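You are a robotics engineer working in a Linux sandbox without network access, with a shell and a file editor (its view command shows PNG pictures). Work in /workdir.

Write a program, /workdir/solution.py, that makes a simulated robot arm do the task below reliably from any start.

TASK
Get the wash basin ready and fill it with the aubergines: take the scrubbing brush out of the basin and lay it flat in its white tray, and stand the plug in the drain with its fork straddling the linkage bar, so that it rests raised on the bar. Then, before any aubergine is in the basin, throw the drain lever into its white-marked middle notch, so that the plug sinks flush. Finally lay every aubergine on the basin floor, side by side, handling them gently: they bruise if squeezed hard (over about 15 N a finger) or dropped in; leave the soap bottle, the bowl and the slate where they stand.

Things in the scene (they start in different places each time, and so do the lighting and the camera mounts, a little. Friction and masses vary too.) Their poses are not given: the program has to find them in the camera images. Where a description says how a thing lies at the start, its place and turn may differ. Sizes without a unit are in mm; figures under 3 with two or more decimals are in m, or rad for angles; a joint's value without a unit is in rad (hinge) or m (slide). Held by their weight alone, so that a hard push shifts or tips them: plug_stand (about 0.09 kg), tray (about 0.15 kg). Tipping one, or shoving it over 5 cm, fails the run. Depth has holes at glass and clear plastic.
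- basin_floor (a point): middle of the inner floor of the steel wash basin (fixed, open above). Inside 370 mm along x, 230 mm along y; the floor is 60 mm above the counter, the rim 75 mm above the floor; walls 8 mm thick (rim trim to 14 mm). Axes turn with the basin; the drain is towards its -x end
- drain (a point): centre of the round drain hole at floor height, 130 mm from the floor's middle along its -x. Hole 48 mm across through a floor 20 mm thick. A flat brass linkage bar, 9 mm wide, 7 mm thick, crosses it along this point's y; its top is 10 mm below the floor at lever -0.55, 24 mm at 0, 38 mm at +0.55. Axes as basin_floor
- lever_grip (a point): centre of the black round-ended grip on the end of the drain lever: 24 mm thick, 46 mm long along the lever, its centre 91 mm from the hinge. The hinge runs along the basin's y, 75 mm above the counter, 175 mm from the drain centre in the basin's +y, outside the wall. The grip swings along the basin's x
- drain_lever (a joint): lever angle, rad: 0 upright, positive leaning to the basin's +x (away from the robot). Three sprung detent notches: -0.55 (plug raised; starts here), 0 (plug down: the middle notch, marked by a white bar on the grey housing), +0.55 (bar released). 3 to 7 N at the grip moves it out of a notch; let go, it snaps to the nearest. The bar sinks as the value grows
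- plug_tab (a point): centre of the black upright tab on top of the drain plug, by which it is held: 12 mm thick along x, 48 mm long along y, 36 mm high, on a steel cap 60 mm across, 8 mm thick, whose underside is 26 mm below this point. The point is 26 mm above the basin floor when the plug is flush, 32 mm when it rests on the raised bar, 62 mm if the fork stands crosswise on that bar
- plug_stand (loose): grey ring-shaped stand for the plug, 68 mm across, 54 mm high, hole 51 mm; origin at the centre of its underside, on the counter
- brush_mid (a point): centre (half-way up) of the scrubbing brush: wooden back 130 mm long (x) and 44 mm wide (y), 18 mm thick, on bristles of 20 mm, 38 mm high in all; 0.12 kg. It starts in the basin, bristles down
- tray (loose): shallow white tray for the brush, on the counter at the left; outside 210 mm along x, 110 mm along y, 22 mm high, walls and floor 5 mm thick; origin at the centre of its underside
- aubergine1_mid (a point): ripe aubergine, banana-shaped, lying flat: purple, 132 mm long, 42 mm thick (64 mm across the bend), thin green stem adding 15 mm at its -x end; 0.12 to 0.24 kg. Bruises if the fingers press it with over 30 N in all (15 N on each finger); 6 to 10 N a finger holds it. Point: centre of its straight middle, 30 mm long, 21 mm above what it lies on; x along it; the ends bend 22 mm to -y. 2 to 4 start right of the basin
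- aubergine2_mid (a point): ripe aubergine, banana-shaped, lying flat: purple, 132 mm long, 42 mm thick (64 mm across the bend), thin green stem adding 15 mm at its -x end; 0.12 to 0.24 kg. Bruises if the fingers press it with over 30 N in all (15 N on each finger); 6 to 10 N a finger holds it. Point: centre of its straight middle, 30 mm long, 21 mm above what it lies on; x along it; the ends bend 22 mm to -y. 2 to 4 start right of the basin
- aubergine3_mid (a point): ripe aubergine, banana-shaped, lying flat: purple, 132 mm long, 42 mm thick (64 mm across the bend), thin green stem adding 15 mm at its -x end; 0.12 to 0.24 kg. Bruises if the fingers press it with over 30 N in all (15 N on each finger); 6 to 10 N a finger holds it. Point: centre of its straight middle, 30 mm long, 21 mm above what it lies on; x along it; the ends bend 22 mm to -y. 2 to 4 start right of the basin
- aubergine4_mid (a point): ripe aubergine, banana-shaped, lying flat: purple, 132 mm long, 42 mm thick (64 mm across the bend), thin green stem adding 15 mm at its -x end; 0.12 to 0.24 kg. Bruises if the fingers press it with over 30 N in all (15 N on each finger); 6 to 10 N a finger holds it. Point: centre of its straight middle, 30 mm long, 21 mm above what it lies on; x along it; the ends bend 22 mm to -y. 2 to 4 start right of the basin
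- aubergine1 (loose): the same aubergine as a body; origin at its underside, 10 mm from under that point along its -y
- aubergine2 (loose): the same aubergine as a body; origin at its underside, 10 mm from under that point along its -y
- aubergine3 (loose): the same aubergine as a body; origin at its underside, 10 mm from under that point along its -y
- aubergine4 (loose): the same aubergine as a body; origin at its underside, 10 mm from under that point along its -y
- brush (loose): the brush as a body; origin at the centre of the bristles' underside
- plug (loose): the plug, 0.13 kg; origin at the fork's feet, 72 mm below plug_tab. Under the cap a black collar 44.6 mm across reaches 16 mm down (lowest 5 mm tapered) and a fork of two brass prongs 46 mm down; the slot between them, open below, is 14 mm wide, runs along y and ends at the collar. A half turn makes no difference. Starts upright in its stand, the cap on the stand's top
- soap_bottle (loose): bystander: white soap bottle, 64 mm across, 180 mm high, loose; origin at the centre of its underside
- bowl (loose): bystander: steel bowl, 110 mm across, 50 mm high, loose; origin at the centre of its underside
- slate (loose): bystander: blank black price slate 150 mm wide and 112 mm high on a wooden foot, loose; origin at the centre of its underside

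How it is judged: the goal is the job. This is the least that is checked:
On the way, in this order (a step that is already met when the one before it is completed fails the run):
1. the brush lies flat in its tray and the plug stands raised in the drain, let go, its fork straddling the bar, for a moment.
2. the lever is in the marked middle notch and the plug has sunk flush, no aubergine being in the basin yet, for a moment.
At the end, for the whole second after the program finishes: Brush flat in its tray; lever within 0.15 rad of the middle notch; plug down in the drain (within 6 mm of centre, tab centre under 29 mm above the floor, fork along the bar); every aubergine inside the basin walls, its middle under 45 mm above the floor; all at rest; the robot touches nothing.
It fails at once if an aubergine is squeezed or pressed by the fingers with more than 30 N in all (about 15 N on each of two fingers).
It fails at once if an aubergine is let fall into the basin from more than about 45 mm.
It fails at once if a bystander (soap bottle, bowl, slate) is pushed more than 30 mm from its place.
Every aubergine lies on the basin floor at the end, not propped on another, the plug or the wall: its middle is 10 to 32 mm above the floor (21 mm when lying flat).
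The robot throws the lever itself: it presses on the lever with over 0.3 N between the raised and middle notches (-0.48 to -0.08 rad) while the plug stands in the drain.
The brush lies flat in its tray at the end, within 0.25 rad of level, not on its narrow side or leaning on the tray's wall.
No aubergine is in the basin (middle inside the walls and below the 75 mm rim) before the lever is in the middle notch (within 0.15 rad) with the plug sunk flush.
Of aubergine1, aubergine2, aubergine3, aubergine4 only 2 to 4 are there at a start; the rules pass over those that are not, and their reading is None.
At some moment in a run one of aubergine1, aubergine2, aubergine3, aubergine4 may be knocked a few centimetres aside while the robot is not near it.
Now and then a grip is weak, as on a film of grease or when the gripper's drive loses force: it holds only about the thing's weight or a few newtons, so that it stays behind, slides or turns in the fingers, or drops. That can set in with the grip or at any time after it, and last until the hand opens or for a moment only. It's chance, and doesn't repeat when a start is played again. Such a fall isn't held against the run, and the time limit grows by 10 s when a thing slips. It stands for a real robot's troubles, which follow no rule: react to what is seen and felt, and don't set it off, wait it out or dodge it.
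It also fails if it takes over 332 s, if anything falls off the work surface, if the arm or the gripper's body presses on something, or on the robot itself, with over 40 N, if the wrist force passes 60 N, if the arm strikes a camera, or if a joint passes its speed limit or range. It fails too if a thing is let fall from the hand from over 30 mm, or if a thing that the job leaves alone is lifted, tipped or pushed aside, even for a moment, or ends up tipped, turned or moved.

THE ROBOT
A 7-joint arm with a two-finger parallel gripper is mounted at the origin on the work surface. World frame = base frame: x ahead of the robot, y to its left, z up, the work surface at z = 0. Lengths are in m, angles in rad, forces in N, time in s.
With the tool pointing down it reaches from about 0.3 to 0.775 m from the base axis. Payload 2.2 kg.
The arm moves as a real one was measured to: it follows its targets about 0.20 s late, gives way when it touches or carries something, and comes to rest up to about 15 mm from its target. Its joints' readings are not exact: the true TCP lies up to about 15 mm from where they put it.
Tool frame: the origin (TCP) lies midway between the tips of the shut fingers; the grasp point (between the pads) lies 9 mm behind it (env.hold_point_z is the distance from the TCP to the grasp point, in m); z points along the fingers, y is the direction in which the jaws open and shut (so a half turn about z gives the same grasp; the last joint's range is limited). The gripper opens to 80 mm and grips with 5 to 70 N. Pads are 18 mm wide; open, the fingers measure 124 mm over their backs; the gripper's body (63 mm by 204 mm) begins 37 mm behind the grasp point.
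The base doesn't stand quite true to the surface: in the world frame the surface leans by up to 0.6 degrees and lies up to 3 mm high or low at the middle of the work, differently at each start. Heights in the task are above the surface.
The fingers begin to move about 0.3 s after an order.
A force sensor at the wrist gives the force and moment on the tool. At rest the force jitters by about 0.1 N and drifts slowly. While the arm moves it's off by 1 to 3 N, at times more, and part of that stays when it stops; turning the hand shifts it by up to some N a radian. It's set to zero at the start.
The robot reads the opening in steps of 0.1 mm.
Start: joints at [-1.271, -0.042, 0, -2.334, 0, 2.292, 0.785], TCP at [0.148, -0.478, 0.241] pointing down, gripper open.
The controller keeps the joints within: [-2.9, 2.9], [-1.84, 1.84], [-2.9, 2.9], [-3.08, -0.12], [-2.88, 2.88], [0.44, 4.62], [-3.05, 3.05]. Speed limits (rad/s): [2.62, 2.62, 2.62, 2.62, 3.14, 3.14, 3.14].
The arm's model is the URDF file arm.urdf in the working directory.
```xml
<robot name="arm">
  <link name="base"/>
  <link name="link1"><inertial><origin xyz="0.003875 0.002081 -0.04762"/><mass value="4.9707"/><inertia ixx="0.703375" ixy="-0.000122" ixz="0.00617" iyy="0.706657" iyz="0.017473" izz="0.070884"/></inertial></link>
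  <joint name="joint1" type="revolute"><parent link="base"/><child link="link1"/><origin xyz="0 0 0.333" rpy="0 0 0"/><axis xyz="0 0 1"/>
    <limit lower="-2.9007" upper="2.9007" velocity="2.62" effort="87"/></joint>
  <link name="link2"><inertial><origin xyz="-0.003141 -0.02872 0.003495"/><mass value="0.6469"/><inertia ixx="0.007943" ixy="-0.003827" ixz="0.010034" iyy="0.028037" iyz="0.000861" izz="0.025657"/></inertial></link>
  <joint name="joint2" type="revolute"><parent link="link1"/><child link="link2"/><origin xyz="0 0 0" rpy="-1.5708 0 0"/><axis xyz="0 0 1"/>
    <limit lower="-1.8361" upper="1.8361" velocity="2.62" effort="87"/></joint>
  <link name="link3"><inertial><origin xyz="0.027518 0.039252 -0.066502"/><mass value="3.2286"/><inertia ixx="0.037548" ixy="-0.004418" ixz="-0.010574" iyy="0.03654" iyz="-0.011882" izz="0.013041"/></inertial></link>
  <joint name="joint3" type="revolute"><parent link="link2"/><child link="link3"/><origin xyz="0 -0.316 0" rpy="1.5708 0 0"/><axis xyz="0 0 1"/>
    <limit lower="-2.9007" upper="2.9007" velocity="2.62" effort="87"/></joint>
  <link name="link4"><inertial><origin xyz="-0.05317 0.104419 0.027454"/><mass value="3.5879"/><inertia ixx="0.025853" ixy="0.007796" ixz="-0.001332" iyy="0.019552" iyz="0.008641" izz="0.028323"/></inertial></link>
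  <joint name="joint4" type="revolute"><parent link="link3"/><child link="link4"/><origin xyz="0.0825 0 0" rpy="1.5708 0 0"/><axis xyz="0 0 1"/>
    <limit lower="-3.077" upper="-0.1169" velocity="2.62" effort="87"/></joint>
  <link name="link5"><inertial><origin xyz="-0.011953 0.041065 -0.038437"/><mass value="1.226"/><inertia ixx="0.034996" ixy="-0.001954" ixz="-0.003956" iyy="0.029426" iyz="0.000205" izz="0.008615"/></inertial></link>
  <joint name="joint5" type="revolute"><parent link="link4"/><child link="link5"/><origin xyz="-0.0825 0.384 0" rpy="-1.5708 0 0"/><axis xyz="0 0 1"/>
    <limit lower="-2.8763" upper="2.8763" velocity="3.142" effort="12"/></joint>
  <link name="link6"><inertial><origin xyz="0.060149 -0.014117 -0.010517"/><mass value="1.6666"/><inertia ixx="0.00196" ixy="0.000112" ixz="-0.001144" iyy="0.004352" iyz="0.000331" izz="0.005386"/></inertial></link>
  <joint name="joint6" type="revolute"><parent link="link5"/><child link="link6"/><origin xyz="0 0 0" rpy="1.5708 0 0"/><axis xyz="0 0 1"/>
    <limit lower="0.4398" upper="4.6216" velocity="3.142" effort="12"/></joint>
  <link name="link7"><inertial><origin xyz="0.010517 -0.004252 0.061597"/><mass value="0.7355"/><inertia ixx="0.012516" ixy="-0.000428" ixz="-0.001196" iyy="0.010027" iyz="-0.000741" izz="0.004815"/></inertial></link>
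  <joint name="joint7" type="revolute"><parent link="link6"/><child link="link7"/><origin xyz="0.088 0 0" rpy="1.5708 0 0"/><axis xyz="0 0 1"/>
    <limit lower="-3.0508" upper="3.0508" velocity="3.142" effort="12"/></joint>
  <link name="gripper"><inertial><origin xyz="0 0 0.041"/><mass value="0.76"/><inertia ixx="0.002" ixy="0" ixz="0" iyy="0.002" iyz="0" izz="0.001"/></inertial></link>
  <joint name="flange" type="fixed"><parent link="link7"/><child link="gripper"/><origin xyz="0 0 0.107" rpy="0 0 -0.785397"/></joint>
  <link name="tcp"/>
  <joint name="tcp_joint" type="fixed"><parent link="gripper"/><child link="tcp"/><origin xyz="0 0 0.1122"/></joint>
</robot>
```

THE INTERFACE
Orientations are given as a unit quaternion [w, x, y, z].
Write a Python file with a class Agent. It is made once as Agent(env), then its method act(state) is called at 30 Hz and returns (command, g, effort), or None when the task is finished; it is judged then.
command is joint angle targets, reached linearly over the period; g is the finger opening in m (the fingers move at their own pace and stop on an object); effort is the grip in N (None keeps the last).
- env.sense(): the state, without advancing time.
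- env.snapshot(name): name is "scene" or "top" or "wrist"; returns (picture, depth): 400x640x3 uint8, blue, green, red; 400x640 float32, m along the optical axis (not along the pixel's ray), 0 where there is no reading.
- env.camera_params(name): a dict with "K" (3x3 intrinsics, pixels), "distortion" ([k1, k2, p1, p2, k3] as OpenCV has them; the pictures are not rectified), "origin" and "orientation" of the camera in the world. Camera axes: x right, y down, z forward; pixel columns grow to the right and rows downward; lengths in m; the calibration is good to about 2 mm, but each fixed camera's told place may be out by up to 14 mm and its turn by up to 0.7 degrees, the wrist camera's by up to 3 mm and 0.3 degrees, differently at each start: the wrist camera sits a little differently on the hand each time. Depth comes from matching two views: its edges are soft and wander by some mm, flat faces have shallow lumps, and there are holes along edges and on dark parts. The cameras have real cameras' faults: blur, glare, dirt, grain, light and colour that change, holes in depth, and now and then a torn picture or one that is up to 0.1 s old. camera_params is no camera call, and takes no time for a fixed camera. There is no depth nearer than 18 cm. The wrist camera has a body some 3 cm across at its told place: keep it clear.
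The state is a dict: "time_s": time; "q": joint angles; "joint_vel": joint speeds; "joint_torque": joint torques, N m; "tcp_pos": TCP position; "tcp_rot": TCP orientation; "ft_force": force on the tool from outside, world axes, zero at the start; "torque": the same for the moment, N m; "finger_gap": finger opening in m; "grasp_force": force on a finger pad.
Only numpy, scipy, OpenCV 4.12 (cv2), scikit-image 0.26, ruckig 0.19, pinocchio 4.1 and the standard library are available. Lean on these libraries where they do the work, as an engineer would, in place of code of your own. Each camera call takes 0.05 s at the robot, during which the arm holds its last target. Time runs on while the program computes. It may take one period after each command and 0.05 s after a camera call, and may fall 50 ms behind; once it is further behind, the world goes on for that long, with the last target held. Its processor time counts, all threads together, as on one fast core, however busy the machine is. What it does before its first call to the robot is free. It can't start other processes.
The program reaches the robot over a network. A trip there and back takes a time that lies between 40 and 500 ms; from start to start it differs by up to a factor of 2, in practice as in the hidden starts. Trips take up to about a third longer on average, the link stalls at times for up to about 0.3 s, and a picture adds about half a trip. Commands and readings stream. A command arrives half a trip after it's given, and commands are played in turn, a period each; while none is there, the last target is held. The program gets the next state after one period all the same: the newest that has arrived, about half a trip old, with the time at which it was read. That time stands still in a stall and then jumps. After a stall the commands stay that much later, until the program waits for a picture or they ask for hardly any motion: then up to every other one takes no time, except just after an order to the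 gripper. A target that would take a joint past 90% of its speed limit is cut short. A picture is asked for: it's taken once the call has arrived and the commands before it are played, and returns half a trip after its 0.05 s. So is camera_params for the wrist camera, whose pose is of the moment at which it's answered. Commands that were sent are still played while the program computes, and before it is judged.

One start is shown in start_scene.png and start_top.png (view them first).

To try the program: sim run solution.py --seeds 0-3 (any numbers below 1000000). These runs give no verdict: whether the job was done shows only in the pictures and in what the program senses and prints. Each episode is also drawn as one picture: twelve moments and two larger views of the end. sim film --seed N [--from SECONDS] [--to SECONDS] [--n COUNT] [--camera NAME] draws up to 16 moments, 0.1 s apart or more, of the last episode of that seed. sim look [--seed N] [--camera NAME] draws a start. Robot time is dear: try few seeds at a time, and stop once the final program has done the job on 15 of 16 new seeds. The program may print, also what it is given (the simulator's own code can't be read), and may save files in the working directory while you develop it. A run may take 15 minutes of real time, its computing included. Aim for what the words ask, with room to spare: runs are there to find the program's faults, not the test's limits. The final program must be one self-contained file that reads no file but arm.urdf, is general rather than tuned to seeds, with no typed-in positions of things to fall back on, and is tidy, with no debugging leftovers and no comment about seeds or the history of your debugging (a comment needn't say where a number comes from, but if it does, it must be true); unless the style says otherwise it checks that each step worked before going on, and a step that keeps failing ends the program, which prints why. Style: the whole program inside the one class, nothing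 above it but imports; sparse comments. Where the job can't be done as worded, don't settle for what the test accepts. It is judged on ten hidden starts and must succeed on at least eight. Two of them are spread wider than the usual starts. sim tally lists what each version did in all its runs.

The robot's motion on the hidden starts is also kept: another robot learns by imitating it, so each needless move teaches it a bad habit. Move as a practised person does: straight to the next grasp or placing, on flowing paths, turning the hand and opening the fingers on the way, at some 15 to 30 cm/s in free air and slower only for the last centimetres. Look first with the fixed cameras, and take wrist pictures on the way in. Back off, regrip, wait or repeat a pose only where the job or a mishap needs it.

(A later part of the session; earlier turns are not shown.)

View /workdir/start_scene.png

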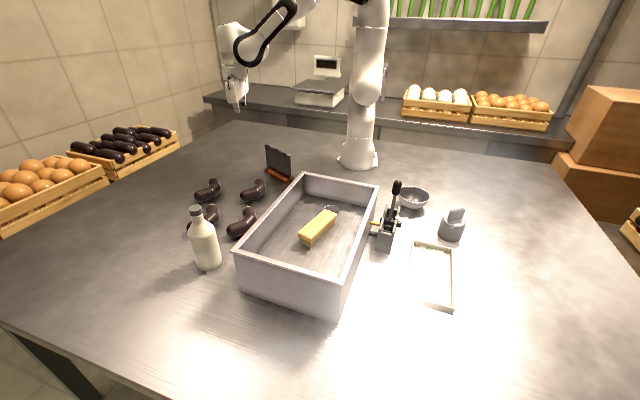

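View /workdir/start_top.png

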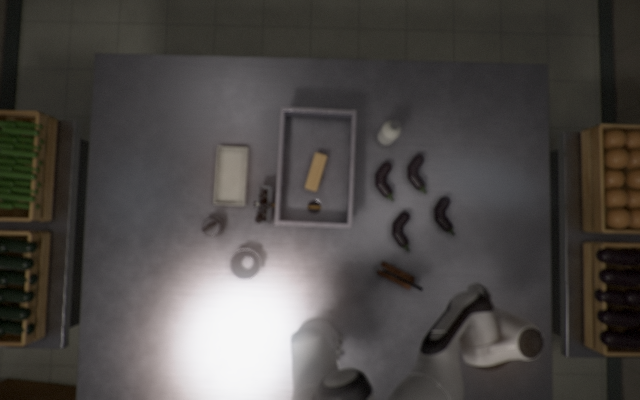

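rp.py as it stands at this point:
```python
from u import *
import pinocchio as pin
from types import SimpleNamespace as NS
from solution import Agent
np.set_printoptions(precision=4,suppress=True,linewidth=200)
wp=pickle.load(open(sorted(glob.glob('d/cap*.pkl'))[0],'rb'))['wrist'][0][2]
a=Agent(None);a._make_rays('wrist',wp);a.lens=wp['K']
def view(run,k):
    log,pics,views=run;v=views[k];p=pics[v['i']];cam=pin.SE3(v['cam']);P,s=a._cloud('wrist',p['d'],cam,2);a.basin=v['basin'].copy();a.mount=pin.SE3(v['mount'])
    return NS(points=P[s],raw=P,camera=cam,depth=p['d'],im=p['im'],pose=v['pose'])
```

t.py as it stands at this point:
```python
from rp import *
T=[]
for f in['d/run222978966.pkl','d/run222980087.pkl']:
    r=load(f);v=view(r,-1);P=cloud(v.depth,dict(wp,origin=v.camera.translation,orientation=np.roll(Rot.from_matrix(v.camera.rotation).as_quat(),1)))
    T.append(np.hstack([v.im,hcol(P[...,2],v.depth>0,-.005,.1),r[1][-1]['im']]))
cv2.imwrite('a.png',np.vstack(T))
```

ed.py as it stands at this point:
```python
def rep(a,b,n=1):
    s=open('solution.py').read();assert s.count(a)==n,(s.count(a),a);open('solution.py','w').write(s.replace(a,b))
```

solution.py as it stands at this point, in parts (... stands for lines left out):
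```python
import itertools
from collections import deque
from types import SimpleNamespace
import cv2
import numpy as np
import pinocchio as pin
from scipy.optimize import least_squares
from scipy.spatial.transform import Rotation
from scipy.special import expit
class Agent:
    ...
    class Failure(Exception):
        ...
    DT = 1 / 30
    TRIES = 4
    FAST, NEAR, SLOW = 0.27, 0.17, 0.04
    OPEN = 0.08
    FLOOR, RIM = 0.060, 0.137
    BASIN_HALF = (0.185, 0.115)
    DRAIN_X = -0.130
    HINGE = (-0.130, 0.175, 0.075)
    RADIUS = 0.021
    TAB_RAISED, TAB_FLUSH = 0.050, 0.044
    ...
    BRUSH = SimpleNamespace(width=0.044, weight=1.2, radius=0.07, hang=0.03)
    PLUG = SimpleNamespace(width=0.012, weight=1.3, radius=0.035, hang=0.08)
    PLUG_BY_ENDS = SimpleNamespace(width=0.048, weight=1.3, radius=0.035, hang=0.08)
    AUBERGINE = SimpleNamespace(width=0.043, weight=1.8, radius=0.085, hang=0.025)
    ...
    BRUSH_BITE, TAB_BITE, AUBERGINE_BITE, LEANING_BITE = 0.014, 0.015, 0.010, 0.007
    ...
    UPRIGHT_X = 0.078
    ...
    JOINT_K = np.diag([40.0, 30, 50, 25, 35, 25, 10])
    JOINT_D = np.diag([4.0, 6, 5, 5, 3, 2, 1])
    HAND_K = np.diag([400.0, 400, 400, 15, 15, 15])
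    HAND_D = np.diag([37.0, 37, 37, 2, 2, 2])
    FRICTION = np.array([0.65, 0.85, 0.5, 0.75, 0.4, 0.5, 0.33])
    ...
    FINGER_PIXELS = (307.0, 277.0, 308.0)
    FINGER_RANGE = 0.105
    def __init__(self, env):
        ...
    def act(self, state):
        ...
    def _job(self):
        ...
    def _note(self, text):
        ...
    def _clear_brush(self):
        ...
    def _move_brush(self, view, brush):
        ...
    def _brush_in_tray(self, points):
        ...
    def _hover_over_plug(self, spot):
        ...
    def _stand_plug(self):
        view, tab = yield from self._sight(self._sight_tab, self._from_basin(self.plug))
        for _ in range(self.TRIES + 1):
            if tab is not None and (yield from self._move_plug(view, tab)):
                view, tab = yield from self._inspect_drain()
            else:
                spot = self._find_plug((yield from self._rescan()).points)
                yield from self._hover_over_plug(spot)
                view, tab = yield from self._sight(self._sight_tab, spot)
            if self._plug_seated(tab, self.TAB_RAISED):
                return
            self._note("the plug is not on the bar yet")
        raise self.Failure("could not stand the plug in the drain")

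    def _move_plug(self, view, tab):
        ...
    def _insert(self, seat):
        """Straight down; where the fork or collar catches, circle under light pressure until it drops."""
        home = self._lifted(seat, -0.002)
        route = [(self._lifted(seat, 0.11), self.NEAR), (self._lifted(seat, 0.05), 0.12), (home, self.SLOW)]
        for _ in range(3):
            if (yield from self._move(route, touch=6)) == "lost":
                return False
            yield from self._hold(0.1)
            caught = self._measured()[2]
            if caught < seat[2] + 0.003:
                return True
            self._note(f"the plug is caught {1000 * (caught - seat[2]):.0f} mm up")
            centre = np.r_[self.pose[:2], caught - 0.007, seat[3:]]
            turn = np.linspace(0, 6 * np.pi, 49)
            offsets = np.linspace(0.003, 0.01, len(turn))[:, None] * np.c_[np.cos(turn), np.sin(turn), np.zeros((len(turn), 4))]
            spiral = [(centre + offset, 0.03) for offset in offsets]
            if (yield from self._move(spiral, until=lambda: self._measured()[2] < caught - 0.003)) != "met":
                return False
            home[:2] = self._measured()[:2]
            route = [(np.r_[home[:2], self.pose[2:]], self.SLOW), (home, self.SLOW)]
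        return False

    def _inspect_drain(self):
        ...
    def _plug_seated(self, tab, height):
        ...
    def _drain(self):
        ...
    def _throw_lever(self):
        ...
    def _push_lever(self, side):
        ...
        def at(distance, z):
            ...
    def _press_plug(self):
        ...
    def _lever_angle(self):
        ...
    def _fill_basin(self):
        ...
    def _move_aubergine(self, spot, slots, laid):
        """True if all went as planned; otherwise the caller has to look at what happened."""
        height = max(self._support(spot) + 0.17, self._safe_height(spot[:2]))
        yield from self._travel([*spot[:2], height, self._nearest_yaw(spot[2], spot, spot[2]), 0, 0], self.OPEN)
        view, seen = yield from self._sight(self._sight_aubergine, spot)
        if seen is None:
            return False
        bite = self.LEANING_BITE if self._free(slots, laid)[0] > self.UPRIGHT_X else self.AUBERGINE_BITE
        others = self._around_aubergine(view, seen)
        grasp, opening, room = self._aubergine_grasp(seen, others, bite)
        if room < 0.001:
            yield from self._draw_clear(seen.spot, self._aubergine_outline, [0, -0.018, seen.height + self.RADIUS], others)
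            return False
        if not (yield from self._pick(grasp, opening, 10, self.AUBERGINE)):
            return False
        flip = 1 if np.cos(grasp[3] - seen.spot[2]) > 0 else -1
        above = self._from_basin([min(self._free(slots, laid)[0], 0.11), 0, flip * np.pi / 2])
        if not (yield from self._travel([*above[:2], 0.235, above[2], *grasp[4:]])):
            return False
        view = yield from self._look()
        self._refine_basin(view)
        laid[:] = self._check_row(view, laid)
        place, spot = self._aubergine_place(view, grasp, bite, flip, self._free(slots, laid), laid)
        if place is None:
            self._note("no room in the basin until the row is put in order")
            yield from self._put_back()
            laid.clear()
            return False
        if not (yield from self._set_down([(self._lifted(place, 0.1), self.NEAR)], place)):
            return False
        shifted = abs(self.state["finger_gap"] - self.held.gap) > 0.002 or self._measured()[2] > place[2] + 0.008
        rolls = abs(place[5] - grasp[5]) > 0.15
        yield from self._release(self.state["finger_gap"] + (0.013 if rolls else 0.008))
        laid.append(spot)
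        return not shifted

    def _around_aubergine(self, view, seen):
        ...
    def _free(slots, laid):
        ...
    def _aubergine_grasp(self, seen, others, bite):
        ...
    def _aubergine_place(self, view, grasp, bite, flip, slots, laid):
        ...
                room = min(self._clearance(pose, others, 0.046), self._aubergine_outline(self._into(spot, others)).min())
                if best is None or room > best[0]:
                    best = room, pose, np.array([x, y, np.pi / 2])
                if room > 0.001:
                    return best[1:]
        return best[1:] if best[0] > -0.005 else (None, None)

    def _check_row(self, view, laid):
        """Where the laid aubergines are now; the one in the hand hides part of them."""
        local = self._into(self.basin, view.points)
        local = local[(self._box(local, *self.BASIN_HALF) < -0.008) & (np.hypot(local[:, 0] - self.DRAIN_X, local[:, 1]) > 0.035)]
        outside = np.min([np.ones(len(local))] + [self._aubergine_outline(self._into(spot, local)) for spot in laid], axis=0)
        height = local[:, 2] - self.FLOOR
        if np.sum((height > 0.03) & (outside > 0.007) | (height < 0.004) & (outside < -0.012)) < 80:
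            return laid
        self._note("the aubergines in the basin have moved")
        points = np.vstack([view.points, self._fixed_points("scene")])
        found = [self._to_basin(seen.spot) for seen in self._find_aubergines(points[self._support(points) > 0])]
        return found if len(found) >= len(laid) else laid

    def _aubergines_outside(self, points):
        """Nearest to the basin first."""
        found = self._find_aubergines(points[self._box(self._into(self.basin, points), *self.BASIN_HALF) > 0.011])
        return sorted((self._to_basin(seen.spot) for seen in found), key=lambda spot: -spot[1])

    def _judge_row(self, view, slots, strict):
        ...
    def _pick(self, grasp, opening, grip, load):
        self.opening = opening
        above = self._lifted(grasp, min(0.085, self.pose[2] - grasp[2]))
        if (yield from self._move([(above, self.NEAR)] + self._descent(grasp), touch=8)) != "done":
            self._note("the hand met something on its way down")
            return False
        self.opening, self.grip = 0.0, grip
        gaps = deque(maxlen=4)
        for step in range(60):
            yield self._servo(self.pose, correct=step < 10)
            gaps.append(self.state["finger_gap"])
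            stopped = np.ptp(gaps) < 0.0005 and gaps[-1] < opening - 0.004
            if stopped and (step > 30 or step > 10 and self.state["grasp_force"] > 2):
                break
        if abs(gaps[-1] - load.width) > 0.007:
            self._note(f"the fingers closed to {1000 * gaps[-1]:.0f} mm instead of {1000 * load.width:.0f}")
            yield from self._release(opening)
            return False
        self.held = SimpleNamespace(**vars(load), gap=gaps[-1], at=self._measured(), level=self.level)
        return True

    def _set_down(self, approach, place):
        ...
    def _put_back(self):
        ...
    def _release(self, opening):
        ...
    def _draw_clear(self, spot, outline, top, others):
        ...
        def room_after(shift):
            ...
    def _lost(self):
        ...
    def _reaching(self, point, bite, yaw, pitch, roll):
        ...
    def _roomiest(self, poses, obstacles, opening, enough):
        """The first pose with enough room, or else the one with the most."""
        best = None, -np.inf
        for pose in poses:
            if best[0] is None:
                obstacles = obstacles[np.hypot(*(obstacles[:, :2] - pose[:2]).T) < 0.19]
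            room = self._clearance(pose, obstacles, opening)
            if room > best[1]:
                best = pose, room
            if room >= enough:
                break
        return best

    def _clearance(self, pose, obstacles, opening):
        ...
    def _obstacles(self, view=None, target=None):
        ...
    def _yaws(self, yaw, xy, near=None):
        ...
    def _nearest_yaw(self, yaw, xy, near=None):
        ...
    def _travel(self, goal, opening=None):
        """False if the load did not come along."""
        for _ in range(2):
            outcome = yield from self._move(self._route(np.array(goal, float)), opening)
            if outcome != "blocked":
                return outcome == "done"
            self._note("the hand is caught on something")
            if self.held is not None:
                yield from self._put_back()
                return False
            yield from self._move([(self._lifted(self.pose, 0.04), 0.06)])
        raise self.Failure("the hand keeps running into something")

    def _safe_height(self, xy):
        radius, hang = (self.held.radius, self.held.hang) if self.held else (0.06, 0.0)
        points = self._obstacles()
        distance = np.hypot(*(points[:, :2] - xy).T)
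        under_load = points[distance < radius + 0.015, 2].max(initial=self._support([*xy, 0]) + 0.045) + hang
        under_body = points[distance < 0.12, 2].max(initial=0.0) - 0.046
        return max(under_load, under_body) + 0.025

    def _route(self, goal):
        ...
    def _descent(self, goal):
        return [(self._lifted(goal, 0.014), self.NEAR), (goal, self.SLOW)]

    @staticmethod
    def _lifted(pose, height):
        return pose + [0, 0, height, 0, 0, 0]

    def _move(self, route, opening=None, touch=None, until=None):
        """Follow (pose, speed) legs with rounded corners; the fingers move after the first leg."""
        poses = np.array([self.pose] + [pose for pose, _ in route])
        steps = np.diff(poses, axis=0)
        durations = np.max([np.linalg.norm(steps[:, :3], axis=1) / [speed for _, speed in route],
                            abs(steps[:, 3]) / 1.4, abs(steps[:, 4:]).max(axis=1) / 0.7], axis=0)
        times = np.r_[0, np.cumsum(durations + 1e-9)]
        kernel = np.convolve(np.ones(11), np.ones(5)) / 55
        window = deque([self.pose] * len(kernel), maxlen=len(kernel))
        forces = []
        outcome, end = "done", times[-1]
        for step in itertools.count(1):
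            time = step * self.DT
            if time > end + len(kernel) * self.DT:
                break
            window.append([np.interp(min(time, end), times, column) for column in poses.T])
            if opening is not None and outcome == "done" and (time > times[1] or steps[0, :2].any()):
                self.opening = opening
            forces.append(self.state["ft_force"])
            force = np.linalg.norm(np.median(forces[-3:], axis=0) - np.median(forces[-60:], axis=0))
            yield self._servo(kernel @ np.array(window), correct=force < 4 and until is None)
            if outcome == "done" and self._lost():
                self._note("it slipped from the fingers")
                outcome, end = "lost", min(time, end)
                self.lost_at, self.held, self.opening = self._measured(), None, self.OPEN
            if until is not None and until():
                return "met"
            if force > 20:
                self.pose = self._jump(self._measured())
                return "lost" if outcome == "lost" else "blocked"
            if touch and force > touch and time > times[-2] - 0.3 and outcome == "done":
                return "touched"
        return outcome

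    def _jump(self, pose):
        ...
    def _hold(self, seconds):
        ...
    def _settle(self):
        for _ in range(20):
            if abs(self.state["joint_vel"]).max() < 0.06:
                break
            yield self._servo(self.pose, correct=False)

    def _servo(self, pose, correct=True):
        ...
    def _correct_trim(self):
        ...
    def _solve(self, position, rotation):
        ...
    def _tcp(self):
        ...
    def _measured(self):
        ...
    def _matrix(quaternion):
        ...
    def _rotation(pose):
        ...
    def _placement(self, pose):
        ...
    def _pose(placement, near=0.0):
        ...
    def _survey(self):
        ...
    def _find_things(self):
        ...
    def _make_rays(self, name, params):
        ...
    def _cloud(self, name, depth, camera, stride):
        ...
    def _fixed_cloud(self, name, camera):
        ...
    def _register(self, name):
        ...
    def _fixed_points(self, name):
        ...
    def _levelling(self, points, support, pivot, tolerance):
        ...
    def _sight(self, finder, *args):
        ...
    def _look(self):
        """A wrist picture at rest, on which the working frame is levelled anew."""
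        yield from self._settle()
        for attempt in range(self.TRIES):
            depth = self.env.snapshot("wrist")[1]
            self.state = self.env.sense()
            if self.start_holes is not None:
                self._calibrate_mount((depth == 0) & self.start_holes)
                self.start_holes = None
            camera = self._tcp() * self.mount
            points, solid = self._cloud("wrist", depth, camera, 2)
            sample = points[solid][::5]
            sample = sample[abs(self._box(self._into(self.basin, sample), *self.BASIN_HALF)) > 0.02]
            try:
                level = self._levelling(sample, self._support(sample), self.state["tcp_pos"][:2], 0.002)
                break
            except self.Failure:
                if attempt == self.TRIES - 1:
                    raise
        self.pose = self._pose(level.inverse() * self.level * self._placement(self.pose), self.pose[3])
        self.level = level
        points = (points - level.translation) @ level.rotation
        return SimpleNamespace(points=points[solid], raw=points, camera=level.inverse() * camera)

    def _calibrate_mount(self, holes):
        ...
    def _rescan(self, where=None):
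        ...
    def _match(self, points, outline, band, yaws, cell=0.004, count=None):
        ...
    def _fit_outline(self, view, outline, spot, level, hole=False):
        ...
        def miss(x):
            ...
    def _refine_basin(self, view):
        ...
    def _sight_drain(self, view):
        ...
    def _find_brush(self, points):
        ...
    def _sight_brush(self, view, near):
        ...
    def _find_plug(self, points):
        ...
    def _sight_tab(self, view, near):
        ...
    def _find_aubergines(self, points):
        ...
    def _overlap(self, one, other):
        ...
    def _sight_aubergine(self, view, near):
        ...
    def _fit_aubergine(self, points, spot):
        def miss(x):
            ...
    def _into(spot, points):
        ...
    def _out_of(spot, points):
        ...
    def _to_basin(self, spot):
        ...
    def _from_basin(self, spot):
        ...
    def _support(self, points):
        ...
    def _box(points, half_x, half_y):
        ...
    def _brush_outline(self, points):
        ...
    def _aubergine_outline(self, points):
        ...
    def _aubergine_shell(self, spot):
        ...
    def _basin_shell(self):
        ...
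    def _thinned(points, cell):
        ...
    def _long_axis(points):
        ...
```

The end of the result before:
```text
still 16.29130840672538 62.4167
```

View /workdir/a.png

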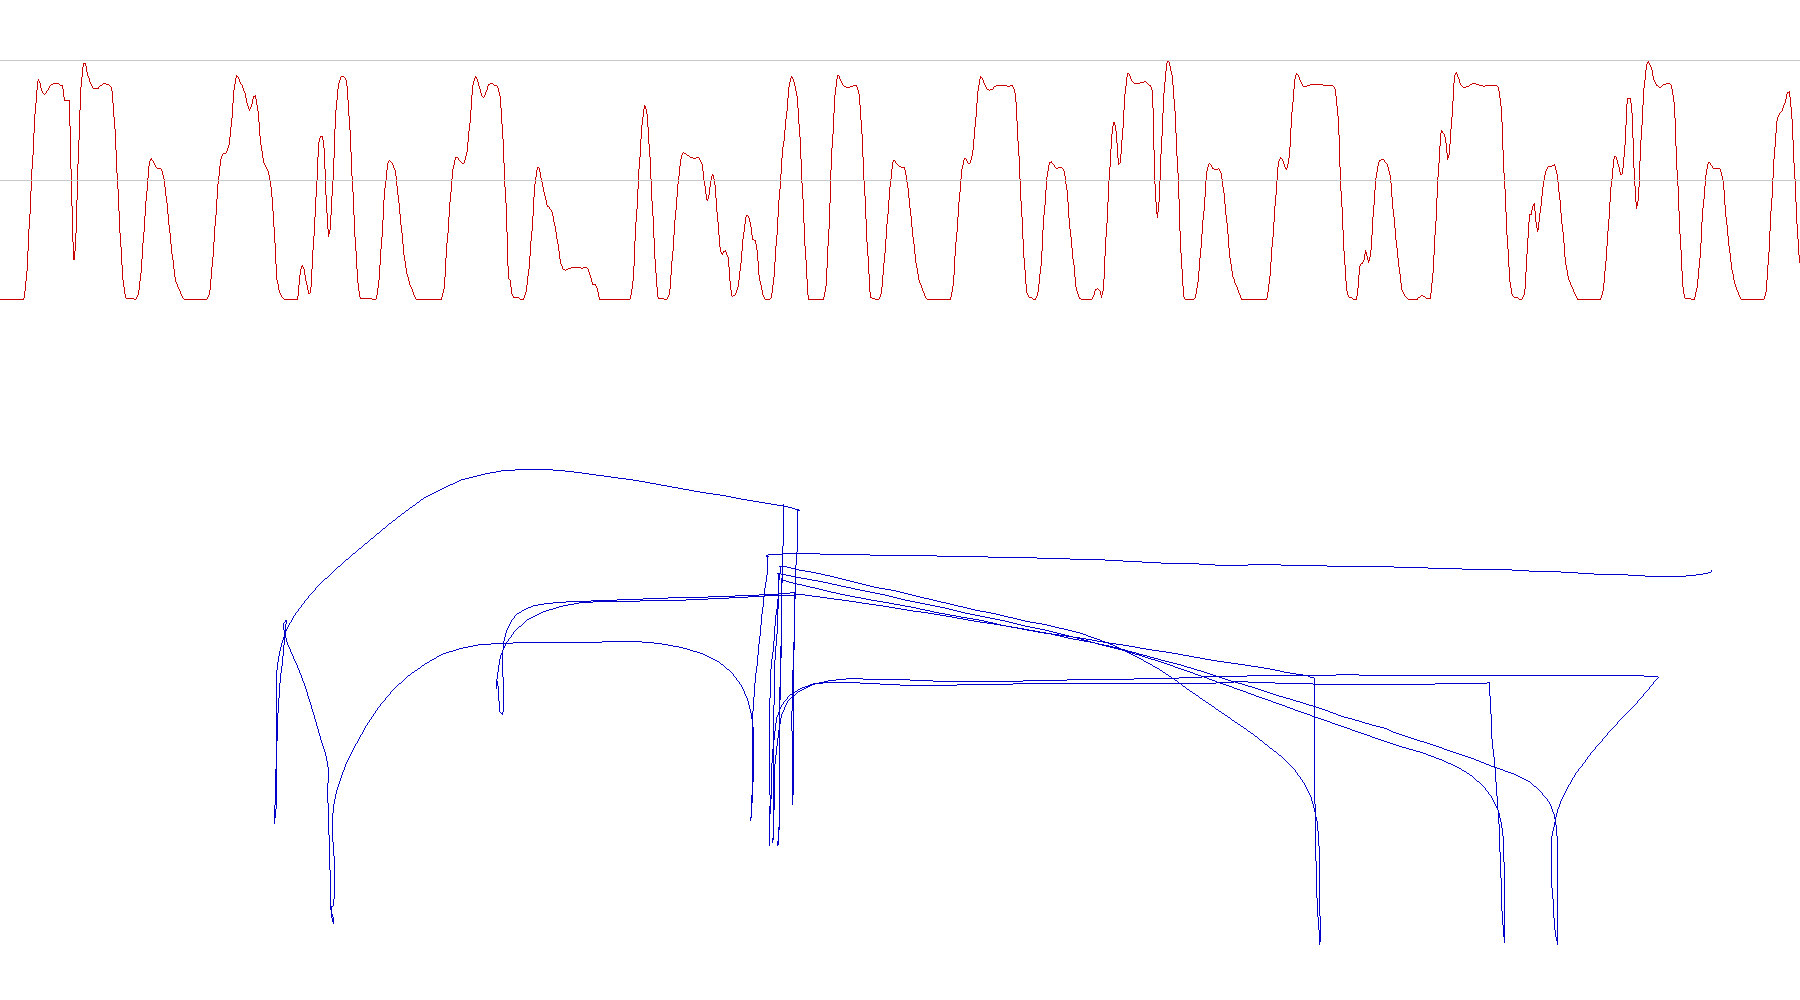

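```bash
cd /workdir; cat > t.py <<'E'
from rp import *
class Env:
    def camera_params(s,n):return s.cur[n]['p']
    def snapshot(s,n):return s.cur[n]['im'],s.cur[n]['d']
for f in sorted(glob.glob('d/run*.pkl'))[-14:]:
    r=load(f)
    if len(r[0])<1400:continue
    a.env=e=Env();e.cur={p['n']:p for p in r[1][:3]};a._find_things();b0=a.basin.copy()
    v=view(r,-1);e.cur={p['n']:p for p in r[1][-2:]};print(f,a.basin-b0)
    if len(e.cur)<2 or 'wrist' in e.cur:continue
    W=a._find_aubergines(v.points[a._support(v.points)>0]);S=a._fixed_points('scene');S=S[a._support(S)>0]
    F=a._find_aubergines(S);print('  ',len(W),len(F),[ (round(float(a._to_basin(w.spot)[0]),3),(min((x.spot-w.spot for x in F),key=lambda d:np.hypot(*d[:2]))*1e3).round()) for w in W if F])
E
python3 t.py
```

```text
d/run222473258.pkl [ 0.0184 -0.006  -0.0083]
d/run222654712.pkl [ 0.0199 -0.0198 -0.014 ]
   4 1 [(-0.068, array([-5., -2., 27.])), (0.066, array([-138.,  -15.,   27.])), (-0.001, array([-72.,  -8.,  18.])), (0.134, array([-205.,  -21.,   19.]))]
d/run222672361.pkl [ 0.0183 -0.0072 -0.0089]
   4 1 [(-0.067, array([128., -18.,   4.])), (-0.0, array([ 62., -10.,  13.])), (0.067, array([-6., -2.,  0.])), (0.133, array([-70.,   6.,  30.]))]
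d/run222781325.pkl [ 0.0146  0.0023 -0.0158]
   2 1 [(0.003, array([-4., -5., 14.])), (0.073, array([-74.,  -7.,  19.]))]
d/run222792985.pkl [ 0.0122  0.     -0.0125]
   2 0 []
d/run222794539.pkl [ 0.0148  0.008  -0.0113]
   3 1 [(-0.067, array([67., -1.,  5.])), (0.004, array([-4., -4., 11.])), (0.073, array([-73.,  -4.,   1.]))]
d/run222815558.pkl [ 0.0112 -0.0014 -0.0198]
   4 0 []
d/run222835030.pkl [ 0.0012 -0.0082 -0.0121]
   2 1 [(0.073, array([-4., -5., 21.])), (-0.044, array([115., -42.,  74.]))]
d/run222880219.pkl [ 0.0163 -0.0081 -0.017 ]
   4 0 []
d/run223453014.pkl [ 0.0291 -0.003  -0.0094]
   4 0 []
d/run223537898.pkl [-0.0022 -0.0147 -0.0034]
   3 0 []
```

```bash
cd /workdir; cat > e7.py <<'E'
from ed import rep
s=open('solution.py').read()
i=s.index('    def _check_row');j=s.index('    def _aubergines_outside')
s=s[:i]+'''    def _row_unchanged(self, view, laid):
        local = self._into(self.basin, view.points)
        local = local[(self._box(local, *self.BASIN_HALF) < -0.008) & (np.hypot(local[:, 0] - self.DRAIN_X, local[:, 1]) > 0.035)]
        outside = np.min([np.ones(len(local))] + [self._aubergine_outline(self._into(spot, local)) for spot in laid], axis=0)
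        height = local[:, 2] - self.FLOOR
        return np.sum((height > 0.03) & (outside > 0.007) | (height < 0.004) & (outside < -0.012)) < 80

    def _find_row(self, view, laid):
        """The aubergine in the hand hides part of the floor, so add a view from one side."""
        self._note("the aubergines in the basin have moved")
        x = self._to_basin(self.pose[:3])[0]
        aside = self._from_basin([x - 0.1 if x > 0.02 else x + 0.1, 0, 0])
        yield from self._travel([*aside[:2], *self.pose[2:]])
        points = np.vstack([view.points, (yield from self._look()).points])
        found = [self._to_basin(seen.spot) for seen in self._find_aubergines(points[self._support(points) > 0])]
        return SimpleNamespace(points=points), found if len(found) >= len(laid) else laid

'''+s[j:]
open('solution.py','w').write(s)
rep('''        laid[:] = self._check_row(view, laid)
''','''        if not self._row_unchanged(view, laid):
            view, laid[:] = yield from self._find_row(view, laid)
        if self.held is None:
            return False
''')
rep('''        if seen is None:
            return False
        bite =''','''        if seen is None:
            return False
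        laid[:] = [other for other in laid if np.hypot(*(other - self._to_basin(seen.spot))[:2]) > 0.025]
        bite =''')
rep('''        above = self._from_basin([min(self._free(slots, laid)[0], 0.11), 0, flip * np.pi / 2])
        if not (yield from self._travel([*above[:2], 0.235, above[2], *grasp[4:]])):
''','''        x = self._free(slots, laid)[0]
        above = self._from_basin([min(x, 0.11), 0, flip * np.pi / 2])
        roll = -0.2 * flip if x > self.UPRIGHT_X else grasp[5]
        if not (yield from self._travel([*above[:2], 0.235, above[2], grasp[4], roll])):
''')
rep('''        """False if the load did not come along."""
        for _ in range(2):
            outcome = yield from self._move(self._route(np.array(goal, float)), opening)
''','''        """Go to a viewpoint, or as near as the arm reaches; False if the load did not come along."""
        goal = np.array(goal, float)
        while not self._in_reach(goal):
            goal[:2] *= 0.99
        for _ in range(2):
            outcome = yield from self._move(self._route(goal), opening)
''')
rep('''    def _safe_height(''','''    def _in_reach(self, pose):
        wrist = pose[:3] - 0.219 * self._rotation(pose)[:, 2]
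        return np.hypot(np.hypot(*wrist[:2]) - 0.088, wrist[2] - 0.333) < 0.703

    def _safe_height(''')
rep('''            room = self._clearance(pose, obstacles, opening)
''','''            room = self._clearance(pose, obstacles, opening) if self._in_reach(pose) else -1.0
''')
rep('''            if abs(self.state["joint_vel"]).max() < 0.06:
''','''            if abs(self.state["joint_vel"]).max() < 0.06 and np.linalg.norm((self._measured() - self.pose)[:3]) < 0.012:
''')
rep('''            depth = self.env.snapshot("wrist")[1]
            self.state = self.env.sense()
            if self.start_holes''','''            before = self._tcp()
            depth = self.env.snapshot("wrist")[1]
            self.state = self.env.sense()
            drift = pin.log6(before.inverse() * self._tcp()).vector * [1, 1, 1, 0.2, 0.2, 0.2]
            if np.linalg.norm(drift) > 0.003 and attempt < self.TRIES - 1:
                continue
            if self.start_holes''')
rep("def _move(self, route, opening=None, touch=None, until=None):","def _move(self, route, opening=None, touch=None, until=None, close=False):")
rep('''            forces.append(self.state''','''            if close and time > end + (len(kernel) - 6) * self.DT:
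                self.opening = 0.0
            forces.append(self.state''')
rep('''        self.opening = opening
        above =''','''        self.opening, self.grip = opening, grip
        above =''')
rep('''touch=8)) != "done":
            self._note("the hand met something on its way down")
            return False
        self.opening, self.grip = 0.0, grip
''','''touch=8, close=True)) != "done":
            self._note("the hand met something on its way down")
            self.opening = opening
            return False
''')
rep("correct=step < 10)","correct=step < 6)")
rep("(step > 30 or step > 10 and self.state","(step > 30 or step > 5 and self.state")
rep('''caught - 0.003)) != "met":
                return False
''','''caught - 0.003)) != "met":
                # This low the fork is over the bar, and the plug may only have slid in the fingers.
                return self.held is not None and caught < seat[2] + 0.013
''')
rep('''            if tab is not None and (yield from self._move_plug(view, tab)):
                view, tab''','''            let_go = tab is not None and (yield from self._move_plug(view, tab))
            if let_go or self.lost_at is not None and self._support(self.lost_at[:3]):
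                self.lost_at = None
                view, tab''')
rep('''            if self.start_holes is not None:
                self._calibrate_mount((depth == 0) & self.start_holes)
''','''            if self.start_holes is not None:
                self._calibrate_mount((depth == 0) & self.start_holes)
''')
E
python3 e7.py
cat > inj2.py <<'E'

Dev=Agent
class Agent(Dev):
    def _sight_drain(s,v):
        r=super()._sight_drain(v)
        if r is not None: r[:2]+=OFF.pop(0) if OFF else 0
        return r
    def _fill_basin(s):
        return;yield
    def _yaws(s,yaw,xy,near=None):
        s.k=getattr(s,'k',0);return super()._yaws(yaw,xy,near)
    def _roomiest(s,poses,*a):
        if ENDS and a[1]==0.05: poses=list(poses)[::-1]
        return super()._roomiest(poses,*a)
E
t(){ (cat solution.py hook.py inj2.py; echo "$2") > dev.py; sim run dev.py --seeds $1 | grep -v -e mount -e room -e drawn; }
t 14 "OFF=[(.0055,0)];ENDS=0"; t 15 "OFF=[(0,.006)];ENDS=0"; t 16 "OFF=[];ENDS=1"
```

```text
seed 14: ran (39.41 s, 0.23 s of it while the program computed)
  peaks (forces smoothed over 0.04 s; joint_speed as a share of its limit): {'wrist_N': 17.19, 'joint_speed': 0.56}
  printed:
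      6.3 s: pick True err [-0.5  0.   0.5 -0.4 -0.2 -0. ] gap 44.9 F 29.5
      9.5 s: release err [ 1.5  0.3  7.2  1.4 -1.5  0.6] gap 44.9 dF [-1.  -1.3  3.8]
     12.3 s: tab (array([-0.1488,  0.2903,  1.7839]), np.float64(0.0975))
     16.4 s: pick True err [-0.3  0.   0.1  0.3 -3.   0.4] gap 11.8 F 45.0
     19.1 s: drain [-0.1304  0.0012  0.    ]
     21.2 s: move touched
     21.3 s: the plug is caught 29 mm up
     26.3 s: the plug does not go in
     28.1 s: drain [-0.1302  0.0012  0.    ]
     30.9 s: release err [ 0.6 -0.   0.9 -0.9  0.2 -2.6] gap 11.8 dF [-1.2 -0.4  3.1]
     32.8 s: tab (array([-0.129 ,  0.0021,  1.5681]), np.float64(0.1095))
     37.9 s: tab (array([-0.1272,  0.0023,  1.5479]), np.float64(0.1034))
     37.9 s: lever -0.03
    Done.
    d/run223719209.pkl
1 run
seed 15: ran (30.69 s, 0.18 s of it while the program computed)
  peaks (forces smoothed over 0.04 s; joint_speed as a share of its limit): {'wrist_N': 9.92, 'joint_speed': 0.58}
  printed:
      6.3 s: pick True err [-0.6  0.1  0.4  0.5  1.1  1.5] gap 45.3 F 29.3
      9.9 s: release err [ 0.4  0.1  7.  -1.1 -1.2  1.9] gap 45.3 dF [0.2 0.1 0.5]
     13.4 s: tab (array([-0.2928,  0.3006,  1.734 ]), np.float64(0.0976))
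     15.5 s: pick True err [-0.3 -0.1  1.5 -0.8 -1.1  0.6] gap 11.6 F 45.0
     18.2 s: drain [-0.1301  0.0015  0.    ]
     20.9 s: the plug is caught 4 mm up
     21.7 s: move met
     22.4 s: release err [ 0.3  0.   1.2  0.5  0.5 -2.9] gap 11.6 dF [ 2.1  1.5 -2.7]
     24.1 s: tab (array([-0.132 ,  0.0029,  1.5722]), np.float64(0.1096))
     29.2 s: tab (array([-0.1311,  0.0043,  1.5794]), np.float64(0.1035))
     29.2 s: lever -0.02
    Done.
    d/run223746049.pkl
1 run
seed 16: ran (28.71 s, 0.23 s of it while the program computed)
  peaks (forces smoothed over 0.04 s; joint_speed as a share of its limit): {'wrist_N': 9.21, 'joint_speed': 0.45}
  printed:
      6.2 s: pick True err [-0.5  0.4  1.3 -4.3  0.   1.9] gap 45.3 F 29.3
      9.3 s: release err [ 2.6  0.4 11.  -2.  -4.6  0.4] gap 45.2 dF [-0.8 -0.7  5.8]
     12.1 s: tab (array([-0.208 ,  0.3513, -2.3902]), np.float64(0.0982))
     15.2 s: pick True err [-0.2  0.1  0.3 -2.2  2.5  1.4] gap 47.6 F 45.0
     18.0 s: drain [-0.1285 -0.0003  0.    ]
     20.8 s: release err [-0.3 -0.   1.8 -0.3  1.7 -0. ] gap 47.6 dF [-1.3  0.3  1.9]
     22.6 s: tab (array([-0.1272,  0.0001,  1.5877]), np.float64(0.1097))
     27.2 s: tab (array([-0.1273, -0.0002,  1.5759]), np.float64(0.1038))
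     27.2 s: lever -0.02
    Done.
    d/run223771364.pkl
1 run
```

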